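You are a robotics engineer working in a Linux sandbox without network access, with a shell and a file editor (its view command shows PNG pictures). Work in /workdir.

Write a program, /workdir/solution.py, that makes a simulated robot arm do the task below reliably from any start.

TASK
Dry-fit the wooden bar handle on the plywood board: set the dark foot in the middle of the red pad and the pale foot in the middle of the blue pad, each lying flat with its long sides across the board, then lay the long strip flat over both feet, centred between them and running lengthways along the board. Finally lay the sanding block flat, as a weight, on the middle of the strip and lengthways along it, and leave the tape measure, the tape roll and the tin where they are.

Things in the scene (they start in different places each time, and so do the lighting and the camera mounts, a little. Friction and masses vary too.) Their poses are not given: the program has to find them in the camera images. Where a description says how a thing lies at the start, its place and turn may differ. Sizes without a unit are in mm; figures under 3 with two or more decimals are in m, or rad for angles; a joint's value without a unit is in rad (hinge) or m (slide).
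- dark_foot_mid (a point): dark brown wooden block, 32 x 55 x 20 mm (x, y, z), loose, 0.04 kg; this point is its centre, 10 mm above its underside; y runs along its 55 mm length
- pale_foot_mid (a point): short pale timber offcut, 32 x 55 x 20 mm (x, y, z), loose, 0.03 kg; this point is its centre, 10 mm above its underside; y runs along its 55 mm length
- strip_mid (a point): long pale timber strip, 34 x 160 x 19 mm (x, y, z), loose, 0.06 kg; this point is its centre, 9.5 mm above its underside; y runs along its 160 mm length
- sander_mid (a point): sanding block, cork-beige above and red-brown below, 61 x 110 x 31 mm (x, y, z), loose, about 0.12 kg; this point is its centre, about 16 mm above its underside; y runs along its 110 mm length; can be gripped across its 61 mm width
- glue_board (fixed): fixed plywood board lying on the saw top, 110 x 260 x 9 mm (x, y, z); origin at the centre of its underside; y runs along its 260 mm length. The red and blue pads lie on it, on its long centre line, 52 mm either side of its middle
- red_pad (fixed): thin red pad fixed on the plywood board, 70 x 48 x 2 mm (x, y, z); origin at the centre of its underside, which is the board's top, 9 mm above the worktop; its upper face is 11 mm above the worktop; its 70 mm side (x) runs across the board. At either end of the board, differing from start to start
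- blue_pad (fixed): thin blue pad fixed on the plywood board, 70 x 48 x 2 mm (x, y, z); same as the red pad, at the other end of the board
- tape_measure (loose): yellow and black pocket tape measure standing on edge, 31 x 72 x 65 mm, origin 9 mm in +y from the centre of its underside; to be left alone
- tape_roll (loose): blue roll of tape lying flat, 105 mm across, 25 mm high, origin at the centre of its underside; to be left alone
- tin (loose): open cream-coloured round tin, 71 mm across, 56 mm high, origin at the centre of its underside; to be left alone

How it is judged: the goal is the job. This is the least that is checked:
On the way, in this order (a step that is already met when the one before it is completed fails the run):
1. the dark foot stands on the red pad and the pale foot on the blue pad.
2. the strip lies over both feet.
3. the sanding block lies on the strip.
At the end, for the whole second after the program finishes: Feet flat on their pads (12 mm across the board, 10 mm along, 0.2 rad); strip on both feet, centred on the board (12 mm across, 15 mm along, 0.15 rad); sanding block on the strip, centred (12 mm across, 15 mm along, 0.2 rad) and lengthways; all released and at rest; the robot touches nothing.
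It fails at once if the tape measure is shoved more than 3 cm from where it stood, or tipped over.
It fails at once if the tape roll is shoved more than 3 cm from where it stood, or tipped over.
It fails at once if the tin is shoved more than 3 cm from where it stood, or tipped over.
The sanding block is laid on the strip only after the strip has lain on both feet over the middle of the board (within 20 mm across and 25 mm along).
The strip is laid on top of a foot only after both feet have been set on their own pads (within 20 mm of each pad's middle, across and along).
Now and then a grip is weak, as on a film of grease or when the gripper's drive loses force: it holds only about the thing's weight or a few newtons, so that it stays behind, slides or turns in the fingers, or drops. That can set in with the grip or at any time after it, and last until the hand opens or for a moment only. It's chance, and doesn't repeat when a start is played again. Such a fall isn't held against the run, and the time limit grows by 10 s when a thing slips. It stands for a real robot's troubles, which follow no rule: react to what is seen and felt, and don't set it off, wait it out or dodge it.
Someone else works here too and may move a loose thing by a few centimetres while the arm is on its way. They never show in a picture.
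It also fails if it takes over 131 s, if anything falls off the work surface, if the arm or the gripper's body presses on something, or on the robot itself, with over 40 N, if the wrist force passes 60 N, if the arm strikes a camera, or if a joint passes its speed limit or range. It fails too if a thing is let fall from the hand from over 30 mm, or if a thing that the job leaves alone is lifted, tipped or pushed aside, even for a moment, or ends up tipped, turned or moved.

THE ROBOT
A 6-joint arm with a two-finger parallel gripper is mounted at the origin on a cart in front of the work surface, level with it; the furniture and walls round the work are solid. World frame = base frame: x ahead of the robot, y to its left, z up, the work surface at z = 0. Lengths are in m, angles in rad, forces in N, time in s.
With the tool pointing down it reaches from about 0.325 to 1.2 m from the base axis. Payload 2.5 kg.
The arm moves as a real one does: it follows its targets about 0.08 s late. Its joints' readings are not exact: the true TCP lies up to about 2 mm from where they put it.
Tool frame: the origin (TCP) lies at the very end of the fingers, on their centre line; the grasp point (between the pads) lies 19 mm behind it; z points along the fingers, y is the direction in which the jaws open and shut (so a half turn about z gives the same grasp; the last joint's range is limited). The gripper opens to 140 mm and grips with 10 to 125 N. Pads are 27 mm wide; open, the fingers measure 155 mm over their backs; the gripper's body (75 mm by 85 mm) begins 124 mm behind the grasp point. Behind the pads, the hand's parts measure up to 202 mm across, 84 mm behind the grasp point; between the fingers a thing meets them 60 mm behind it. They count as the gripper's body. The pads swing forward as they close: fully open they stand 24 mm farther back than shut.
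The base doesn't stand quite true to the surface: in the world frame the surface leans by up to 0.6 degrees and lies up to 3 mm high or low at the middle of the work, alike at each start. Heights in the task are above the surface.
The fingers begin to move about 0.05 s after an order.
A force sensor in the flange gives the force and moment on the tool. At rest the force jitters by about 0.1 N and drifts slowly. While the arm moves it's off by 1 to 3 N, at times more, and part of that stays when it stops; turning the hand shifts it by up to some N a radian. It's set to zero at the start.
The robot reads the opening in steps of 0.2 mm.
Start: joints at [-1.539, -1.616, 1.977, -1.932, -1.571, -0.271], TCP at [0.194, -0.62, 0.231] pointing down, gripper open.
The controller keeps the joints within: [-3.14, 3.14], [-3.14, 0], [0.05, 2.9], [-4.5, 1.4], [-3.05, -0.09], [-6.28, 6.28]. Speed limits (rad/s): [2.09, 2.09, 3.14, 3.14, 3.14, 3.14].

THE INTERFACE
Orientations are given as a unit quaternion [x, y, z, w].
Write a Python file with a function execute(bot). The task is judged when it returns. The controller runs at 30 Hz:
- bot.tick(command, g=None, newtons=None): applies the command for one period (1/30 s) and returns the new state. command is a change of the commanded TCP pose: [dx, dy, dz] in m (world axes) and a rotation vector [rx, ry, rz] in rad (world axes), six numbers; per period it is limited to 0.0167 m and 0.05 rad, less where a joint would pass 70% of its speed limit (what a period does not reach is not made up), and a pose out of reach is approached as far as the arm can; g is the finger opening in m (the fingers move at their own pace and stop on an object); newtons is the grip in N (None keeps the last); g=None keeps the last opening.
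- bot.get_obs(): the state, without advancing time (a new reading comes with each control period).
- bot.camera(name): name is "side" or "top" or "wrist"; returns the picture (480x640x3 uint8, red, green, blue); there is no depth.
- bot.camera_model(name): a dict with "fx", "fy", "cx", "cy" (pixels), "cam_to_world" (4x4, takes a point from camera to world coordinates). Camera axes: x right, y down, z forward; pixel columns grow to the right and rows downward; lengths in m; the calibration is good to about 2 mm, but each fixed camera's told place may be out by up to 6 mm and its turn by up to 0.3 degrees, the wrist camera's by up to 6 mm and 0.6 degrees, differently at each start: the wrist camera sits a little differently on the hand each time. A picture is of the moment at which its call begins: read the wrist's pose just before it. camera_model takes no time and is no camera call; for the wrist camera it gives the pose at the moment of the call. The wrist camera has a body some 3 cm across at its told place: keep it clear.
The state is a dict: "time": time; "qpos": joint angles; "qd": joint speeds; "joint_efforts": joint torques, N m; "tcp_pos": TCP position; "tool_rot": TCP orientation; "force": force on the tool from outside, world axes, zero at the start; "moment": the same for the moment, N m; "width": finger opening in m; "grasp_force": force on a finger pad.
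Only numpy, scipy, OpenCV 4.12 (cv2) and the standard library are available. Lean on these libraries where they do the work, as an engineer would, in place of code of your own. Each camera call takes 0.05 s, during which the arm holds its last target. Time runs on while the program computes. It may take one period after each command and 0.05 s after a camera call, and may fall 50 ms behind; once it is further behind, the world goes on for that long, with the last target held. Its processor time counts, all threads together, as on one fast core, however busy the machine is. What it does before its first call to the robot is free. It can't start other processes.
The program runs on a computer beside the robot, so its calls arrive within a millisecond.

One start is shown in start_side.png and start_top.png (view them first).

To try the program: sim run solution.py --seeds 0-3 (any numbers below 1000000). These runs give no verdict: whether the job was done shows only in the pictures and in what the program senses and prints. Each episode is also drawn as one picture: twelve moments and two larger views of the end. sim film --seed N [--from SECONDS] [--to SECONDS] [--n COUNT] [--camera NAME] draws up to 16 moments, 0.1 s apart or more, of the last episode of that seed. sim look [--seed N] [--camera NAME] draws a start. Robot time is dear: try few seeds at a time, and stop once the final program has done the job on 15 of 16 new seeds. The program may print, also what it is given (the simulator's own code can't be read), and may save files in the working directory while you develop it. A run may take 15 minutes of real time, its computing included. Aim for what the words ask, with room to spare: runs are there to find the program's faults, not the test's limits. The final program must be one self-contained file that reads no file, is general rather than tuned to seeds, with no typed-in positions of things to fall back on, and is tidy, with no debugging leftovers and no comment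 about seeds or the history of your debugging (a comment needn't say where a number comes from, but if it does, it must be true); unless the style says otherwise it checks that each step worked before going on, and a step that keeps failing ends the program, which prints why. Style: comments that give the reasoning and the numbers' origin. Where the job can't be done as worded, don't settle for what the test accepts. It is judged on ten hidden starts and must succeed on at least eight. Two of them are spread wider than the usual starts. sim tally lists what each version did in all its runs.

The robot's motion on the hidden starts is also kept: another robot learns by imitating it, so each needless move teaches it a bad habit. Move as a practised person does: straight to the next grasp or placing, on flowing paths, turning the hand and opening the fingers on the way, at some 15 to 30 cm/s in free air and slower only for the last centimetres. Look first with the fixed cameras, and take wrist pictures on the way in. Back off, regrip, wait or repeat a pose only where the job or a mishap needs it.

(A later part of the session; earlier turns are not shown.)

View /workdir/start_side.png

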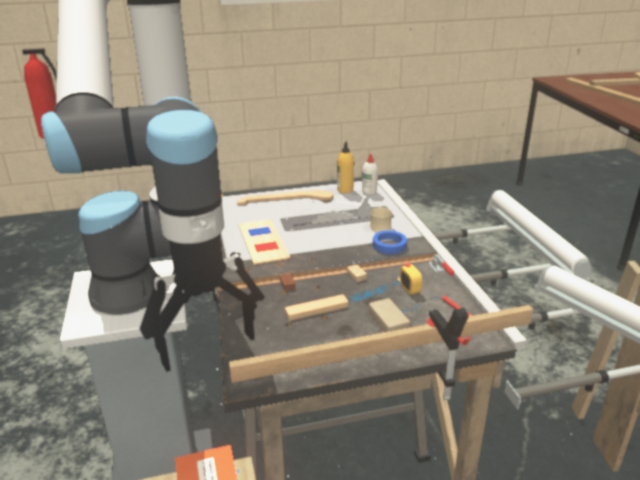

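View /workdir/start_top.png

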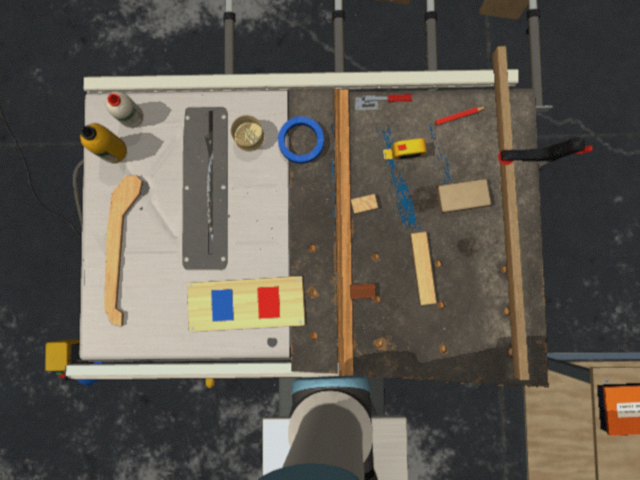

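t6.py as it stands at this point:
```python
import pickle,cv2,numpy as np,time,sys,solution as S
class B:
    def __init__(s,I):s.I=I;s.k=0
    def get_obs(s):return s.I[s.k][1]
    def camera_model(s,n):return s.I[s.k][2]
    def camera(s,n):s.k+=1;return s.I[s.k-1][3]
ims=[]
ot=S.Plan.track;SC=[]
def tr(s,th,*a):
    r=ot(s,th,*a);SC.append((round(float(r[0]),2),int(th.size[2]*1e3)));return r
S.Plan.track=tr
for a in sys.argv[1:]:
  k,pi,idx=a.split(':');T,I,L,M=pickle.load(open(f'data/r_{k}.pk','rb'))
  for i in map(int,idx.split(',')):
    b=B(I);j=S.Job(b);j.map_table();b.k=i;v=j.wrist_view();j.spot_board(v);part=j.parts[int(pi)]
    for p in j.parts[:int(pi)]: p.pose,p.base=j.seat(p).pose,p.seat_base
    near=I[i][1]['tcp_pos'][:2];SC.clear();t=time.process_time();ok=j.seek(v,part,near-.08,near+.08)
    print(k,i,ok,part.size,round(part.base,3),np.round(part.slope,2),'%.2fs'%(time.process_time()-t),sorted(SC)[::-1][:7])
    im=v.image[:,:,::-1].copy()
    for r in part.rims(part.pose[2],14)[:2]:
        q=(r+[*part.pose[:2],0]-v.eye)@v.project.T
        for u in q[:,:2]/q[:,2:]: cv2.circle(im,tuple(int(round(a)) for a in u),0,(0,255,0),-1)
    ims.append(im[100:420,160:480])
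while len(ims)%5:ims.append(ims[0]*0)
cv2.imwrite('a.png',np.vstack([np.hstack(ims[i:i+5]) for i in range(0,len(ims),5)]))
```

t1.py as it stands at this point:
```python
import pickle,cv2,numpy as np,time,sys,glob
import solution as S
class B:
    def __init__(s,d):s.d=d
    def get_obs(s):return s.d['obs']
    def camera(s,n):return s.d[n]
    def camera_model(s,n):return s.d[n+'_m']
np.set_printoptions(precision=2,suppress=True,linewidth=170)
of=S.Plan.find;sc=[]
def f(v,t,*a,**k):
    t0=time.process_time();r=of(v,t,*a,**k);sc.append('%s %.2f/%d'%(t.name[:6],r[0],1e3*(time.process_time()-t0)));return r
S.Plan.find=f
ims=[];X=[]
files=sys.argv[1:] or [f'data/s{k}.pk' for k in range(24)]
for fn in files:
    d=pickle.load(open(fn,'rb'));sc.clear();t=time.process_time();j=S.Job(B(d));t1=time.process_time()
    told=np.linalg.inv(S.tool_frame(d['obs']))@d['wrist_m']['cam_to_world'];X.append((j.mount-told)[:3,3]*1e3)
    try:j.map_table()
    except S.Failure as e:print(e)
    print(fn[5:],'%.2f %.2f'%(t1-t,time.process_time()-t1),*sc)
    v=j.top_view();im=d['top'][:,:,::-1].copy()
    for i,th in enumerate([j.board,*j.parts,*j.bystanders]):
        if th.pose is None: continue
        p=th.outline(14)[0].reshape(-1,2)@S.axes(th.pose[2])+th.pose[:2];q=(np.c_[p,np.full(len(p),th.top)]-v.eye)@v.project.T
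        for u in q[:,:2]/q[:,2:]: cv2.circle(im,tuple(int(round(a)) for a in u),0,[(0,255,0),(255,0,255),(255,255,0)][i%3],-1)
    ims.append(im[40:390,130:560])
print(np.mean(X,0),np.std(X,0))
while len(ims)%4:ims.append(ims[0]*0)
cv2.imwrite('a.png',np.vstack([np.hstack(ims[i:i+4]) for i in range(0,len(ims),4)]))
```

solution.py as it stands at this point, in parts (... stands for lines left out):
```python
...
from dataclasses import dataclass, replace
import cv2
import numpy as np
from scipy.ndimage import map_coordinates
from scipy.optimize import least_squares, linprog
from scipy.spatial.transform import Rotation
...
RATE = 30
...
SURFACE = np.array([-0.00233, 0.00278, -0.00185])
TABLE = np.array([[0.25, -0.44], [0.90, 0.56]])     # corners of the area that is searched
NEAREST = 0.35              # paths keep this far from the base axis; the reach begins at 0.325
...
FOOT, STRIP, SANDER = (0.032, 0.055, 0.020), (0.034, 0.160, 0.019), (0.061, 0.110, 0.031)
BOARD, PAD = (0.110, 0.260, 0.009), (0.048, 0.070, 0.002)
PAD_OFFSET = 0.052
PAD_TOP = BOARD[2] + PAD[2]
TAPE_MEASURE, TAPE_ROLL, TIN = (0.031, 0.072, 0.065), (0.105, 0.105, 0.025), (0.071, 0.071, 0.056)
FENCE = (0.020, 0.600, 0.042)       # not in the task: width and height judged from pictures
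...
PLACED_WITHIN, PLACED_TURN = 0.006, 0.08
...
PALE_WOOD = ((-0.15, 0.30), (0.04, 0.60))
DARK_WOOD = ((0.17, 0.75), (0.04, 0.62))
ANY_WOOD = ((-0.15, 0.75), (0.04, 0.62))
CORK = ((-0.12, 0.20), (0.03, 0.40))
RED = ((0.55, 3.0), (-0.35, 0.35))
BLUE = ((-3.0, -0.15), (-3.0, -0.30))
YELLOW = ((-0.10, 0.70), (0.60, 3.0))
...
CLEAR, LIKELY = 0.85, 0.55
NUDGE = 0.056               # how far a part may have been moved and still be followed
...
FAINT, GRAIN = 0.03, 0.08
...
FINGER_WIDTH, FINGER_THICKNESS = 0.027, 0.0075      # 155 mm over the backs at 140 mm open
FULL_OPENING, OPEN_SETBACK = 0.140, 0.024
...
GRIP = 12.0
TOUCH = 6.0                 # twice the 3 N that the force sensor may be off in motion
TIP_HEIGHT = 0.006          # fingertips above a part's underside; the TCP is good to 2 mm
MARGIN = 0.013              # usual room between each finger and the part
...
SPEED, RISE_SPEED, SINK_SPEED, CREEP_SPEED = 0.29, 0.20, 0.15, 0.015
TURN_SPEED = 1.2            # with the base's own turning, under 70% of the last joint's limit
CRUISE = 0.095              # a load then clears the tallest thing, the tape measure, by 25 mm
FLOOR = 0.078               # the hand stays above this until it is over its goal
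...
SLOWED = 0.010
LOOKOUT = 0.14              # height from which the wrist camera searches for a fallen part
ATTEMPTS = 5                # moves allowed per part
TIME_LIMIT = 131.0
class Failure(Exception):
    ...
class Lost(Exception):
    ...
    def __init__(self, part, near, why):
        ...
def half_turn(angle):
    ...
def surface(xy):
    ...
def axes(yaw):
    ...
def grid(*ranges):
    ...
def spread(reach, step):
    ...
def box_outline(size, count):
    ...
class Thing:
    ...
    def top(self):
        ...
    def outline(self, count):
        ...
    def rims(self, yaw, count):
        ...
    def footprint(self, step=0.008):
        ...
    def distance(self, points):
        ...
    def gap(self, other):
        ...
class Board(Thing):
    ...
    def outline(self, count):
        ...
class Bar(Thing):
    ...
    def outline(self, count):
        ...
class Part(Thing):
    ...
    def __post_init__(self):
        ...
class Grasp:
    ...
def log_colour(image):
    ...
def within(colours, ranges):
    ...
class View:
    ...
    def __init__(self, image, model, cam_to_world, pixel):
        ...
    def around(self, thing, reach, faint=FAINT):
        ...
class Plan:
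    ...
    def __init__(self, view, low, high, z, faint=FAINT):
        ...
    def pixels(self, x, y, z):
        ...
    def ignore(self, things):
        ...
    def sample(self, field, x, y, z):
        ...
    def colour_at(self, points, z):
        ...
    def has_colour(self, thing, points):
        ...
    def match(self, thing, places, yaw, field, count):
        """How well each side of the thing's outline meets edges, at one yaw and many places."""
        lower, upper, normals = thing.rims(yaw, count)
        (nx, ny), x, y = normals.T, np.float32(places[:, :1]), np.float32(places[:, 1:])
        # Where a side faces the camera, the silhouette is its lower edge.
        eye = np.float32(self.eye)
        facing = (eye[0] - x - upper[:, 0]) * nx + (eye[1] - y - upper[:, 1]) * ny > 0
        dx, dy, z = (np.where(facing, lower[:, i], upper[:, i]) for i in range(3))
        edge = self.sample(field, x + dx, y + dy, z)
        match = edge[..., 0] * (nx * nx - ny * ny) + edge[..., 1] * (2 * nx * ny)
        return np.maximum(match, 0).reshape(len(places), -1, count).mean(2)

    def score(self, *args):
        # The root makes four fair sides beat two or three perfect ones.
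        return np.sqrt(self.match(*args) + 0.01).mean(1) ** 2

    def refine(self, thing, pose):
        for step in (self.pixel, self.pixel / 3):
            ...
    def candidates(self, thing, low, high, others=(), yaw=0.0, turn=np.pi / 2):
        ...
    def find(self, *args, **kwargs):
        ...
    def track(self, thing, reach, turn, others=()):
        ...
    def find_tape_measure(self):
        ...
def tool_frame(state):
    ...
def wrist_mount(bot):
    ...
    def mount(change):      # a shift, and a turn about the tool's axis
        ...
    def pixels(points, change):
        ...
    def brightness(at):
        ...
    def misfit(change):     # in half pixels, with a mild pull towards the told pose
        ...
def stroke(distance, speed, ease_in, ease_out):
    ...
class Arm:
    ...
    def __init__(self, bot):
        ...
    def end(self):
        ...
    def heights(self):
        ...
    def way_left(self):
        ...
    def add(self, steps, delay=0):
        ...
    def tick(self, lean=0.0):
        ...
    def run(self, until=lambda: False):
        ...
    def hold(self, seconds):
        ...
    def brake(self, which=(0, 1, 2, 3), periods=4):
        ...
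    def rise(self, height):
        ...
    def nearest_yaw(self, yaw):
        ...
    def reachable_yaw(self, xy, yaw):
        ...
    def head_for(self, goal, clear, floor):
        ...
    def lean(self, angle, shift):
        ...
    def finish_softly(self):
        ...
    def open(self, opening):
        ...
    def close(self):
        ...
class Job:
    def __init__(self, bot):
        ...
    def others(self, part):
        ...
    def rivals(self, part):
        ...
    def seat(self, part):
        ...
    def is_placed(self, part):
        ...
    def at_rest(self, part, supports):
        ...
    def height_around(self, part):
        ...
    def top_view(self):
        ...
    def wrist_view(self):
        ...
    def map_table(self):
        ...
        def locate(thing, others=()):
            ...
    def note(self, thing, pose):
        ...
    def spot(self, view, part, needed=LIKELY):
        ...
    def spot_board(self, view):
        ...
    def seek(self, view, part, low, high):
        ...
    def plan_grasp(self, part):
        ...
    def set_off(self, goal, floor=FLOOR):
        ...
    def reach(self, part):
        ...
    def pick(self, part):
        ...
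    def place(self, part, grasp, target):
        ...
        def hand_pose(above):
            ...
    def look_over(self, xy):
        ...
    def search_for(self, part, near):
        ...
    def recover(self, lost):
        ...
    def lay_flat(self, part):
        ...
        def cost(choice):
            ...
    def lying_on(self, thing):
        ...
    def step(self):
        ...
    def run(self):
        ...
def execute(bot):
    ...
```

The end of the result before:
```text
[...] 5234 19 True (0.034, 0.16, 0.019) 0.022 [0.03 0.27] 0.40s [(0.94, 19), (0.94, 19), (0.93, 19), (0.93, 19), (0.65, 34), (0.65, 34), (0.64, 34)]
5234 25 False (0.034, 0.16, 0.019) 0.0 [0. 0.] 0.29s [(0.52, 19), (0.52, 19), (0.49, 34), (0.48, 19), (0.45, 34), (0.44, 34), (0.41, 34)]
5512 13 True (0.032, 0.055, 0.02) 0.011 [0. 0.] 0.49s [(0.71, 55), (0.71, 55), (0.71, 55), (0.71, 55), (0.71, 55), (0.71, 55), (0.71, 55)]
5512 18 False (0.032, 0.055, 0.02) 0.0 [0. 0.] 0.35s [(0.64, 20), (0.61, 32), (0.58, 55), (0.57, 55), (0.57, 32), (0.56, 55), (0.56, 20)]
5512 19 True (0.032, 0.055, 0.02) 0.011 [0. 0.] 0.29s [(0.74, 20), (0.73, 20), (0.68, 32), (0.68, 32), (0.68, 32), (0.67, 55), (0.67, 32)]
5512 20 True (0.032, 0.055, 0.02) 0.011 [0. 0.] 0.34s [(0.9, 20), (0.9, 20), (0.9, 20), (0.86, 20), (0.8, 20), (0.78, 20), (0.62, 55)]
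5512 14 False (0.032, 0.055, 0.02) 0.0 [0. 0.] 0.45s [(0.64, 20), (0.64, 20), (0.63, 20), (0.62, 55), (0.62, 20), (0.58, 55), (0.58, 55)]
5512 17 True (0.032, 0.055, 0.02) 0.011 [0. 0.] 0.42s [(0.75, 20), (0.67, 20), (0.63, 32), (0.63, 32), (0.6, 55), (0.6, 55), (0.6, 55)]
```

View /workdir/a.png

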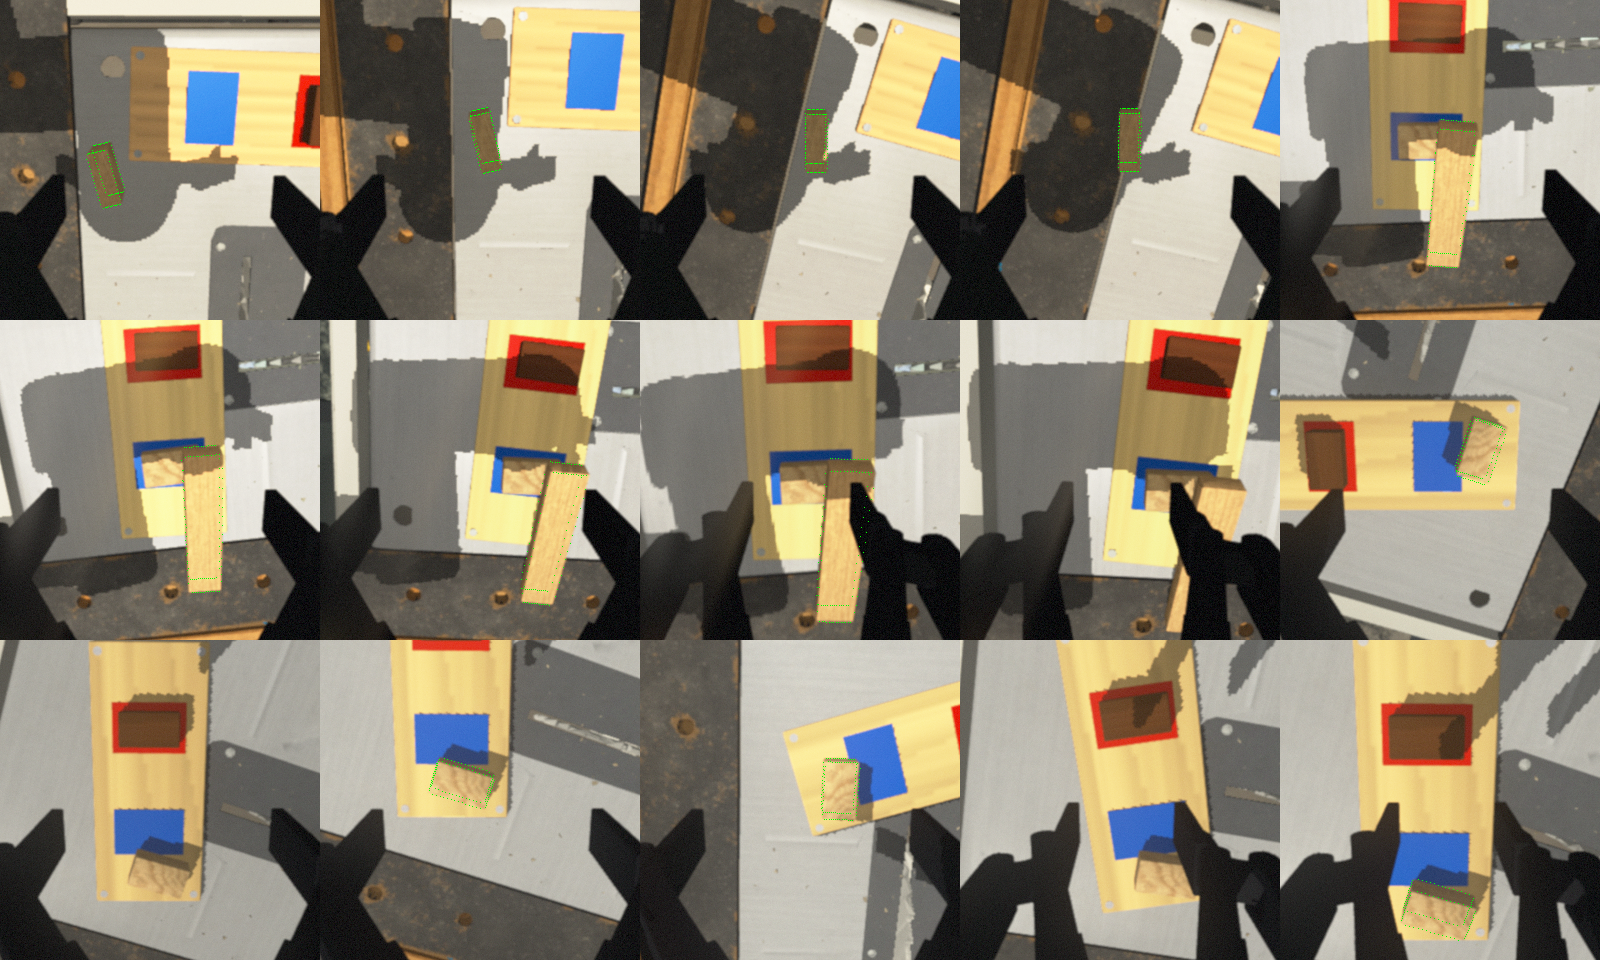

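```bash
cd /workdir; python3 - <<'E'
exec(open('ed.py').read())
between("        lower, upper, normals = thing.rims(yaw, count)","    def score(",'''        lower, upper, normals = thing.rims(yaw, count)
        (nx, ny), x, y = normals.T, np.float32(places[:, :1]), np.float32(places[:, 1:])

        def along(rim):
            edge = self.sample(field, x + rim[:, 0], y + rim[:, 1], rim[:, 2])
            match = edge[..., 0] * (nx * nx - ny * ny) + edge[..., 1] * (2 * nx * ny)
            return np.maximum(match, 0).reshape(len(places), -1, count).mean(2)

        # A side that faces the camera ends at its lower edge. If it is shaded, that edge may be
        # lost in the shadow beside it, but the upper one then shows all the better.
        middles, outward = (a.reshape(-1, count, a.shape[1]).mean(1)[:, :2] for a in (upper, normals))
        facing = (self.eye[:2] - places) @ outward.T > (middles * outward).sum(1)
        top = along(upper)
        return np.where(facing, np.maximum(along(lower), 0.9 * top), top)

''')
save()
E
OMP_NUM_THREADS=1 python3 t6.py 4785:1:11,12,13,15 5234:2:17,21,26,19,25 5512:1:13,18,19,20,14,17; cp a.png b.png; OMP_NUM_THREADS=1 python3 t1.py | cut -c1-170|head -30; python3 t2.py | head -40
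```

View /workdir/b.png

```text
4785 11 True (0.02, 0.055, 0.032) -0.0 [0. 0.] 0.26s [(1.39, 32), (1.39, 32), (1.39, 32), (1.39, 32), (1.39, 32), (0.67, 20), (0.67, 20)]
4785 12 True (0.02, 0.055, 0.032) -0.0 [0. 0.] 0.24s [(1.39, 32), (1.39, 32), (1.39, 32), (1.39, 32), (1.39, 32), (0.69, 20), (0.69, 20)]
4785 13 True (0.02, 0.055, 0.032) -0.0 [0. 0.] 0.22s [(1.34, 32), (1.34, 32), (1.34, 32), (1.34, 32), (1.34, 32), (1.34, 32), (0.77, 20)]
4785 15 True (0.02, 0.055, 0.032) -0.0 [0. 0.] 0.19s [(1.3, 32), (1.3, 32), (1.29, 32), (1.29, 32), (0.59, 20), (0.59, 20), (0.59, 20)]
5234 17 True (0.034, 0.16, 0.019) 0.022 [0.04 0.27] 0.26s [(1.04, 19), (1.03, 19), (1.03, 19), (1.01, 19), (0.94, 19), (0.88, 19), (0.69, 19)]
5234 21 True (0.034, 0.16, 0.019) 0.019 [0.02 0.24] 0.48s [(0.94, 19), (0.94, 19), (0.93, 19), (0.93, 19), (0.93, 19), (0.93, 19), (0.93, 19)]
5234 26 True (0.034, 0.16, 0.019) 0.02 [0.03 0.25] 0.48s [(0.98, 19), (0.97, 19), (0.97, 19), (0.97, 19), (0.97, 19), (0.96, 19), (0.75, 19)]
5234 19 True (0.034, 0.16, 0.019) 0.022 [0.03 0.27] 0.45s [(0.94, 19), (0.94, 19), (0.94, 19), (0.93, 19), (0.88, 19), (0.65, 34), (0.63, 34)]
5234 25 False (0.034, 0.16, 0.019) 0.0 [0. 0.] 0.32s [(0.52, 19), (0.5, 34), (0.47, 19), (0.45, 34), (0.42, 34), (0.42, 34), (0.39, 34)]
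5512 13 True (0.032, 0.055, 0.02) 0.011 [0. 0.] 0.60s [(0.81, 20), (0.81, 20), (0.8, 20), (0.8, 20), (0.8, 20), (0.79, 20), (0.71, 55)]
5512 18 True (0.032, 0.055, 0.02) 0.011 [0. 0.] 0.55s [(0.83, 32), (0.79, 20), (0.65, 55), (0.65, 55), (0.64, 55), (0.64, 20), (0.63, 32)]
5512 19 True (0.032, 0.055, 0.02) 0.011 [0. 0.] 0.35s [(0.79, 20), (0.79, 20), (0.68, 32), (0.68, 32), (0.68, 32), (0.67, 55), (0.67, 32)]
5512 20 True (0.032, 0.055, 0.02) 0.011 [0. 0.] 0.35s [(0.9, 20), (0.9, 20), (0.9, 20), (0.9, 20), (0.89, 20), (0.86, 20), (0.8, 20)]
5512 14 True (0.032, 0.055, 0.02) 0.011 [0. 0.] 0.56s [(0.73, 20), (0.73, 20), (0.73, 20), (0.71, 20), (0.71, 20), (0.67, 32), (0.67, 32)]
5512 17 True (0.032, 0.055, 0.02) 0.011 [0. 0.] 0.54s [(0.94, 32), (0.93, 32), (0.9, 20), (0.85, 32), (0.62, 55), (0.62, 55), (0.62, 55)]
s0.pk 0.02 0.45 red pa 1.22/20 blue p 1.23/20 tape r 1.31/62 tin 1.13/21 fence 1.31/8 strip 1.34/105 sandin 1.30/81 first  1.33/53 second 1.16/52
s1.pk 0.03 0.48 red pa 1.32/29 blue p 1.30/30 tape r 1.34/71 tin 1.12/24 fence 1.33/9 strip 1.26/104 sandin 1.24/80 first  1.35/51 second 1.34/52
s2.pk 0.02 0.46 red pa 1.34/19 blue p 1.37/21 tape r 1.32/62 tin 1.13/22 fence 1.31/9 strip 1.29/108 sandin 1.26/82 first  1.36/53 second 1.29/54
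s3.pk 0.02 0.56 red pa 1.23/24 blue p 1.32/24 tape r 1.31/65 tin 1.08/41 fence 1.18/11 strip 1.33/123 sandin 1.30/96 first  1.30/71 second 1.28/72
s4.pk 0.02 0.54 red pa 1.29/20 blue p 1.30/22 tape r 1.31/64 tin 1.05/38 fence 1.23/9 strip 1.28/120 sandin 1.18/94 first  1.31/71 second 1.27/73
s5.pk 0.02 0.46 red pa 1.28/19 blue p 1.34/21 tape r 1.33/61 tin 1.13/22 fence 1.34/9 strip 1.25/105 sandin 1.28/81 first  1.27/52 second 1.23/62
s6.pk 0.02 0.52 red pa 1.35/19 blue p 1.39/21 tape r 1.32/59 tin 1.09/38 fence 1.26/8 strip 1.27/120 sandin 1.22/92 first  1.34/69 second 1.32/70
s7.pk 0.02 0.53 red pa 1.33/18 blue p 1.35/19 tape r 1.31/58 tin 1.12/37 fence 1.22/9 strip 1.29/120 sandin 1.24/103 first  1.30/70 second 1.24/71
s8.pk 0.02 0.52 red pa 1.33/20 blue p 1.31/22 tape r 1.34/61 tin 1.14/34 fence 1.25/8 strip 1.34/119 sandin 1.25/94 first  1.28/65 second 1.16/68
s9.pk 0.02 0.52 red pa 1.26/19 blue p 1.35/21 tape r 1.34/59 tin 1.12/37 fence 1.29/9 strip 1.34/117 sandin 1.28/92 first  1.31/68 second 1.29/69
s10.pk 0.02 0.49 red pa 1.27/20 blue p 1.29/20 tape r 1.31/57 tin 1.09/31 fence 1.24/8 strip 1.11/114 sandin 1.25/91 first  1.28/63 second 1.24/63
s11.pk 0.02 0.43 red pa 1.21/19 blue p 1.25/21 tape r 1.34/59 tin 1.16/20 fence 1.29/8 strip 1.24/102 sandin 1.31/77 first  1.34/51 second 1.25/51
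s12.pk 0.02 0.45 red pa 1.33/19 blue p 1.36/20 tape r 1.32/60 tin 1.19/22 fence 1.28/8 strip 1.33/105 sandin 1.19/83 first  1.32/53 second 1.24/54
s13.pk 0.02 0.45 red pa 1.39/19 blue p 1.37/20 tape r 1.35/62 tin 1.14/21 fence 1.29/8 strip 1.40/105 sandin 1.24/81 first  1.25/52 second 1.25/54
s14.pk 0.02 0.46 red pa 1.31/20 blue p 1.28/21 tape r 1.32/61 tin 1.17/21 fence 1.30/8 strip 1.23/108 sandin 1.28/84 first  1.36/52 second 1.24/54
s15.pk 0.02 0.56 red pa 1.27/20 blue p 1.28/22 tape r 1.34/66 tin 1.09/41 fence 1.19/8 strip 1.35/129 sandin 1.23/100 first  1.39/74 second 1.26/74
s16.pk 0.02 0.47 red pa 1.35/18 blue p 1.38/20 tape r 1.29/61 tin 1.09/24 fence 1.27/9 strip 1.35/107 sandin 1.19/86 first  1.33/57 second 1.26/56
s17.pk 0.02 0.54 red pa 1.36/20 blue p 1.40/21 tape r 1.29/62 tin 1.15/37 fence 1.21/9 strip 1.33/128 sandin 1.26/97 first  1.29/70 second 1.24/71
s18.pk 0.02 0.47 red pa 1.23/19 blue p 1.29/20 tape r 1.29/62 tin 1.11/23 fence 1.28/9 strip 1.36/108 sandin 1.12/88 first  1.29/55 second 1.26/55
s19.pk 0.02 0.47 red pa 1.29/19 blue p 1.35/20 tape r 1.31/66 tin 1.12/24 fence 1.26/10 strip 1.38/107 sandin 1.28/86 first  1.29/53 second 1.18/59
s20.pk 0.02 0.52 red pa 1.18/20 blue p 1.21/21 tape r 1.35/61 tin 1.22/31 fence 1.28/14 strip 1.26/132 sandin 1.24/92 first  1.25/60 second 1.10/62
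s21.pk 0.02 0.46 red pa 1.34/23 blue p 1.40/20 tape r 1.33/62 tin 1.17/22 fence 1.26/8 strip 1.31/106 sandin 1.29/84 first  1.34/53 second 1.27/54
s22.pk 0.02 0.52 red pa 1.32/18 blue p 1.37/20 tape r 1.34/59 tin 1.07/36 fence 1.24/8 strip 1.34/118 sandin 1.31/95 first  1.30/68 second 1.28/75
s23.pk 0.02 0.49 red pa 1.15/19 blue p 1.20/20 tape r 1.33/62 tin 1.19/21 fence 1.37/9 strip 1.29/116 sandin 1.20/96 first  1.33/63 second 1.31/58
[0.25 0.51 0.26] [2.35 2.3  2.48]
data/v0_3914.pk
  dark hover     1.3 [-3.99 14.78 43.33] 0.46 ms 14 3 [0.43 0.41] [4.8  0.05 0.1 ]
  dark gate      1.36 [0.06 0.61 0.  ] 1.36 ms 12 2 [0.43 0.41] [4.9  0.05 0.1 ]
  dark placed    1.28 [-0.45  0.86 10.83] 1.28 ms 13 3 [0.44 0.41] [4.55 0.02 0.07]
  pale hover     1.29 [-2.33  5.99  0.  ] 1.28 ms 13 4 [0.08 0.3 ] [4.6  0.05 0.08]
  pale gate      1.27 [ -0.37   0.23 -10.83] 1.27 ms 13 2 [0.06 0.29] [4.63 0.05 0.09]
  pale placed    1.24 [-0.45  0.86 10.83] 1.23 ms 12 2 [0.17 0.32] [4.66 0.02 0.06]
  strip hover    1.14 [ 2.87 -3.76 -5.42] 1.14 ms 21 4 [0.01 0.28] [4.77 0.05 0.1 ]
  strip gate     1.15 [-0.27  0.93  5.42] 1.15 ms 22 4 [-0.03  0.22] [4.89 0.05 0.1 ]
  strip placed   1.04 [-0.01  0.43  0.  ] 1.05 ms 22 4 [0.17 0.38] [4.71 0.02 0.06]
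  sander hover   1.16 [ 1.74 -5.32 -7.88] 1.17 ms 17 5 [0.06 0.17] [4.65 0.05 0.1 ]
  sander gate    1.13 [0.46 1.14 0.  ] 1.12 ms 16 3 [0.03 0.17] [4.72 0.05 0.09]
  sander placed  1.19 [-0.01  0.43  7.88] 1.19 ms 17 3 [0.1  0.21] [4.72 0.02 0.06]
data/v0_4540.pk
  dark hover     1.31 [ 4.06  4.35 21.67] 1.29 ms 13 4 [0.38 0.31] [4.71 0.05 0.09]
  dark gate      1.35 [  0.53   0.31 -10.83] 1.35 ms 12 2 [0.38 0.31] [4.79 0.05 0.09]
  dark placed    1.39 [-0.43 -0.02 10.83] 1.38 ms 12 2 [0.33 0.36] [4.88 0.01 0.05]
  pale hover     1.32 [ -0.85  -6.27 -10.83] 1.31 ms 13 5 [0.12 0.28] [4.91 0.05 0.08]
  pale gate      1.29 [ 0.16 -0.4   0.  ] 1.3 ms 13 2 [0.07 0.27] [5.05 0.05 0.09]
  pale placed    1.33 [-0.45  0.42 -0.  ] 1.33 ms 12 2 [0.16 0.31] [5.16 0.02 0.05]
  strip hover    1.32 [ 4.75 -3.88 -5.42] 1.32 ms 23 6 [0.16 0.31] [4.84 0.05 0.1 ]
  strip gate     1.34 [ 0.73 -0.64  0.  ] 1.34 ms 21 4 [0.08 0.31] [4.97 0.05 0.1 ]
  strip placed   1.17 [0.43 0.02 0.  ] 1.17 ms 21 4 [0.21 0.38] [4.89 0.01 0.05]
  sander hover   1.13 [ -1.01  -4.92 -23.64] 1.13 ms 16 5 [0.06 0.16] [4.63 0.05 0.1 ]
  sander gate    1.12 [ 0.22 -1.28  0.  ] 1.12 ms 16 3 [0.05 0.15] [4.93 0.06 0.1 ]
  sander placed  1.15 [1.28 0.48 7.88] 1.16 ms 16 3 [0.1  0.22] [4.86 0.01 0.04]
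data/v0_4770.pk
  dark hover     1.39 [ 2.56 -0.98 10.83] 1.39 ms 14 3 [0.4 0.4] [4.76 0.07 0.14]
  dark gate      1.35 [1.83 0.17 0.  ] 1.35 ms 13 3 [0.38 0.36] [4.99 0.07 0.14]
  dark placed    1.25 [ 0.43 -0.06 -0.  ] 1.24 ms 13 2 [0.44 0.46] [5.1  0.02 0.07]
  pale hover     1.28 [-0.49  0.36 21.67] 1.29 ms 12 2 [0.03 0.3 ] [4.63 0.06 0.13]
  pale gate      1.33 [ 0.05 -0.43  0.  ] 1.34 ms 12 2 [0.01 0.27] [4.7  0.07 0.13]
  pale placed    1.25 [ -0.86   0.12 -10.83] 1.26 ms 12 2 [0.14 0.34] [4.88 0.03 0.08]
  strip hover    1.35 [ 0.15 -1.36 10.83] 1.34 ms 21 4 [0.07 0.37] [4.72 0.04 0.1 ]
  strip gate     1.37 [ 0.33 -0.52  0.  ] 1.36 ms 21 3 [0.06 0.36] [4.71 0.05 0.11]
  strip placed   0.62 [-45.84 -36.62  90.83] 0.57 ms 21 3 [0.03 0.24] [4.93 0.02 0.07]
  sander hover   1.24 [ 2.15 -0.09  7.88] 1.24 ms 16 3 [-0.01  0.14] [4.85 0.06 0.12]
  sander gate    1.23 [ 0.07 -0.43 -7.88] 1.24 ms 16 3 [-0.02  0.13] [4.79 0.07 0.13]
  sander placed  1.18 [ 1.29 -0.18  7.88] 1.18 ms 16 3 [0.11 0.25] [4.9  0.02 0.06]
data/v0_5409.pk
```

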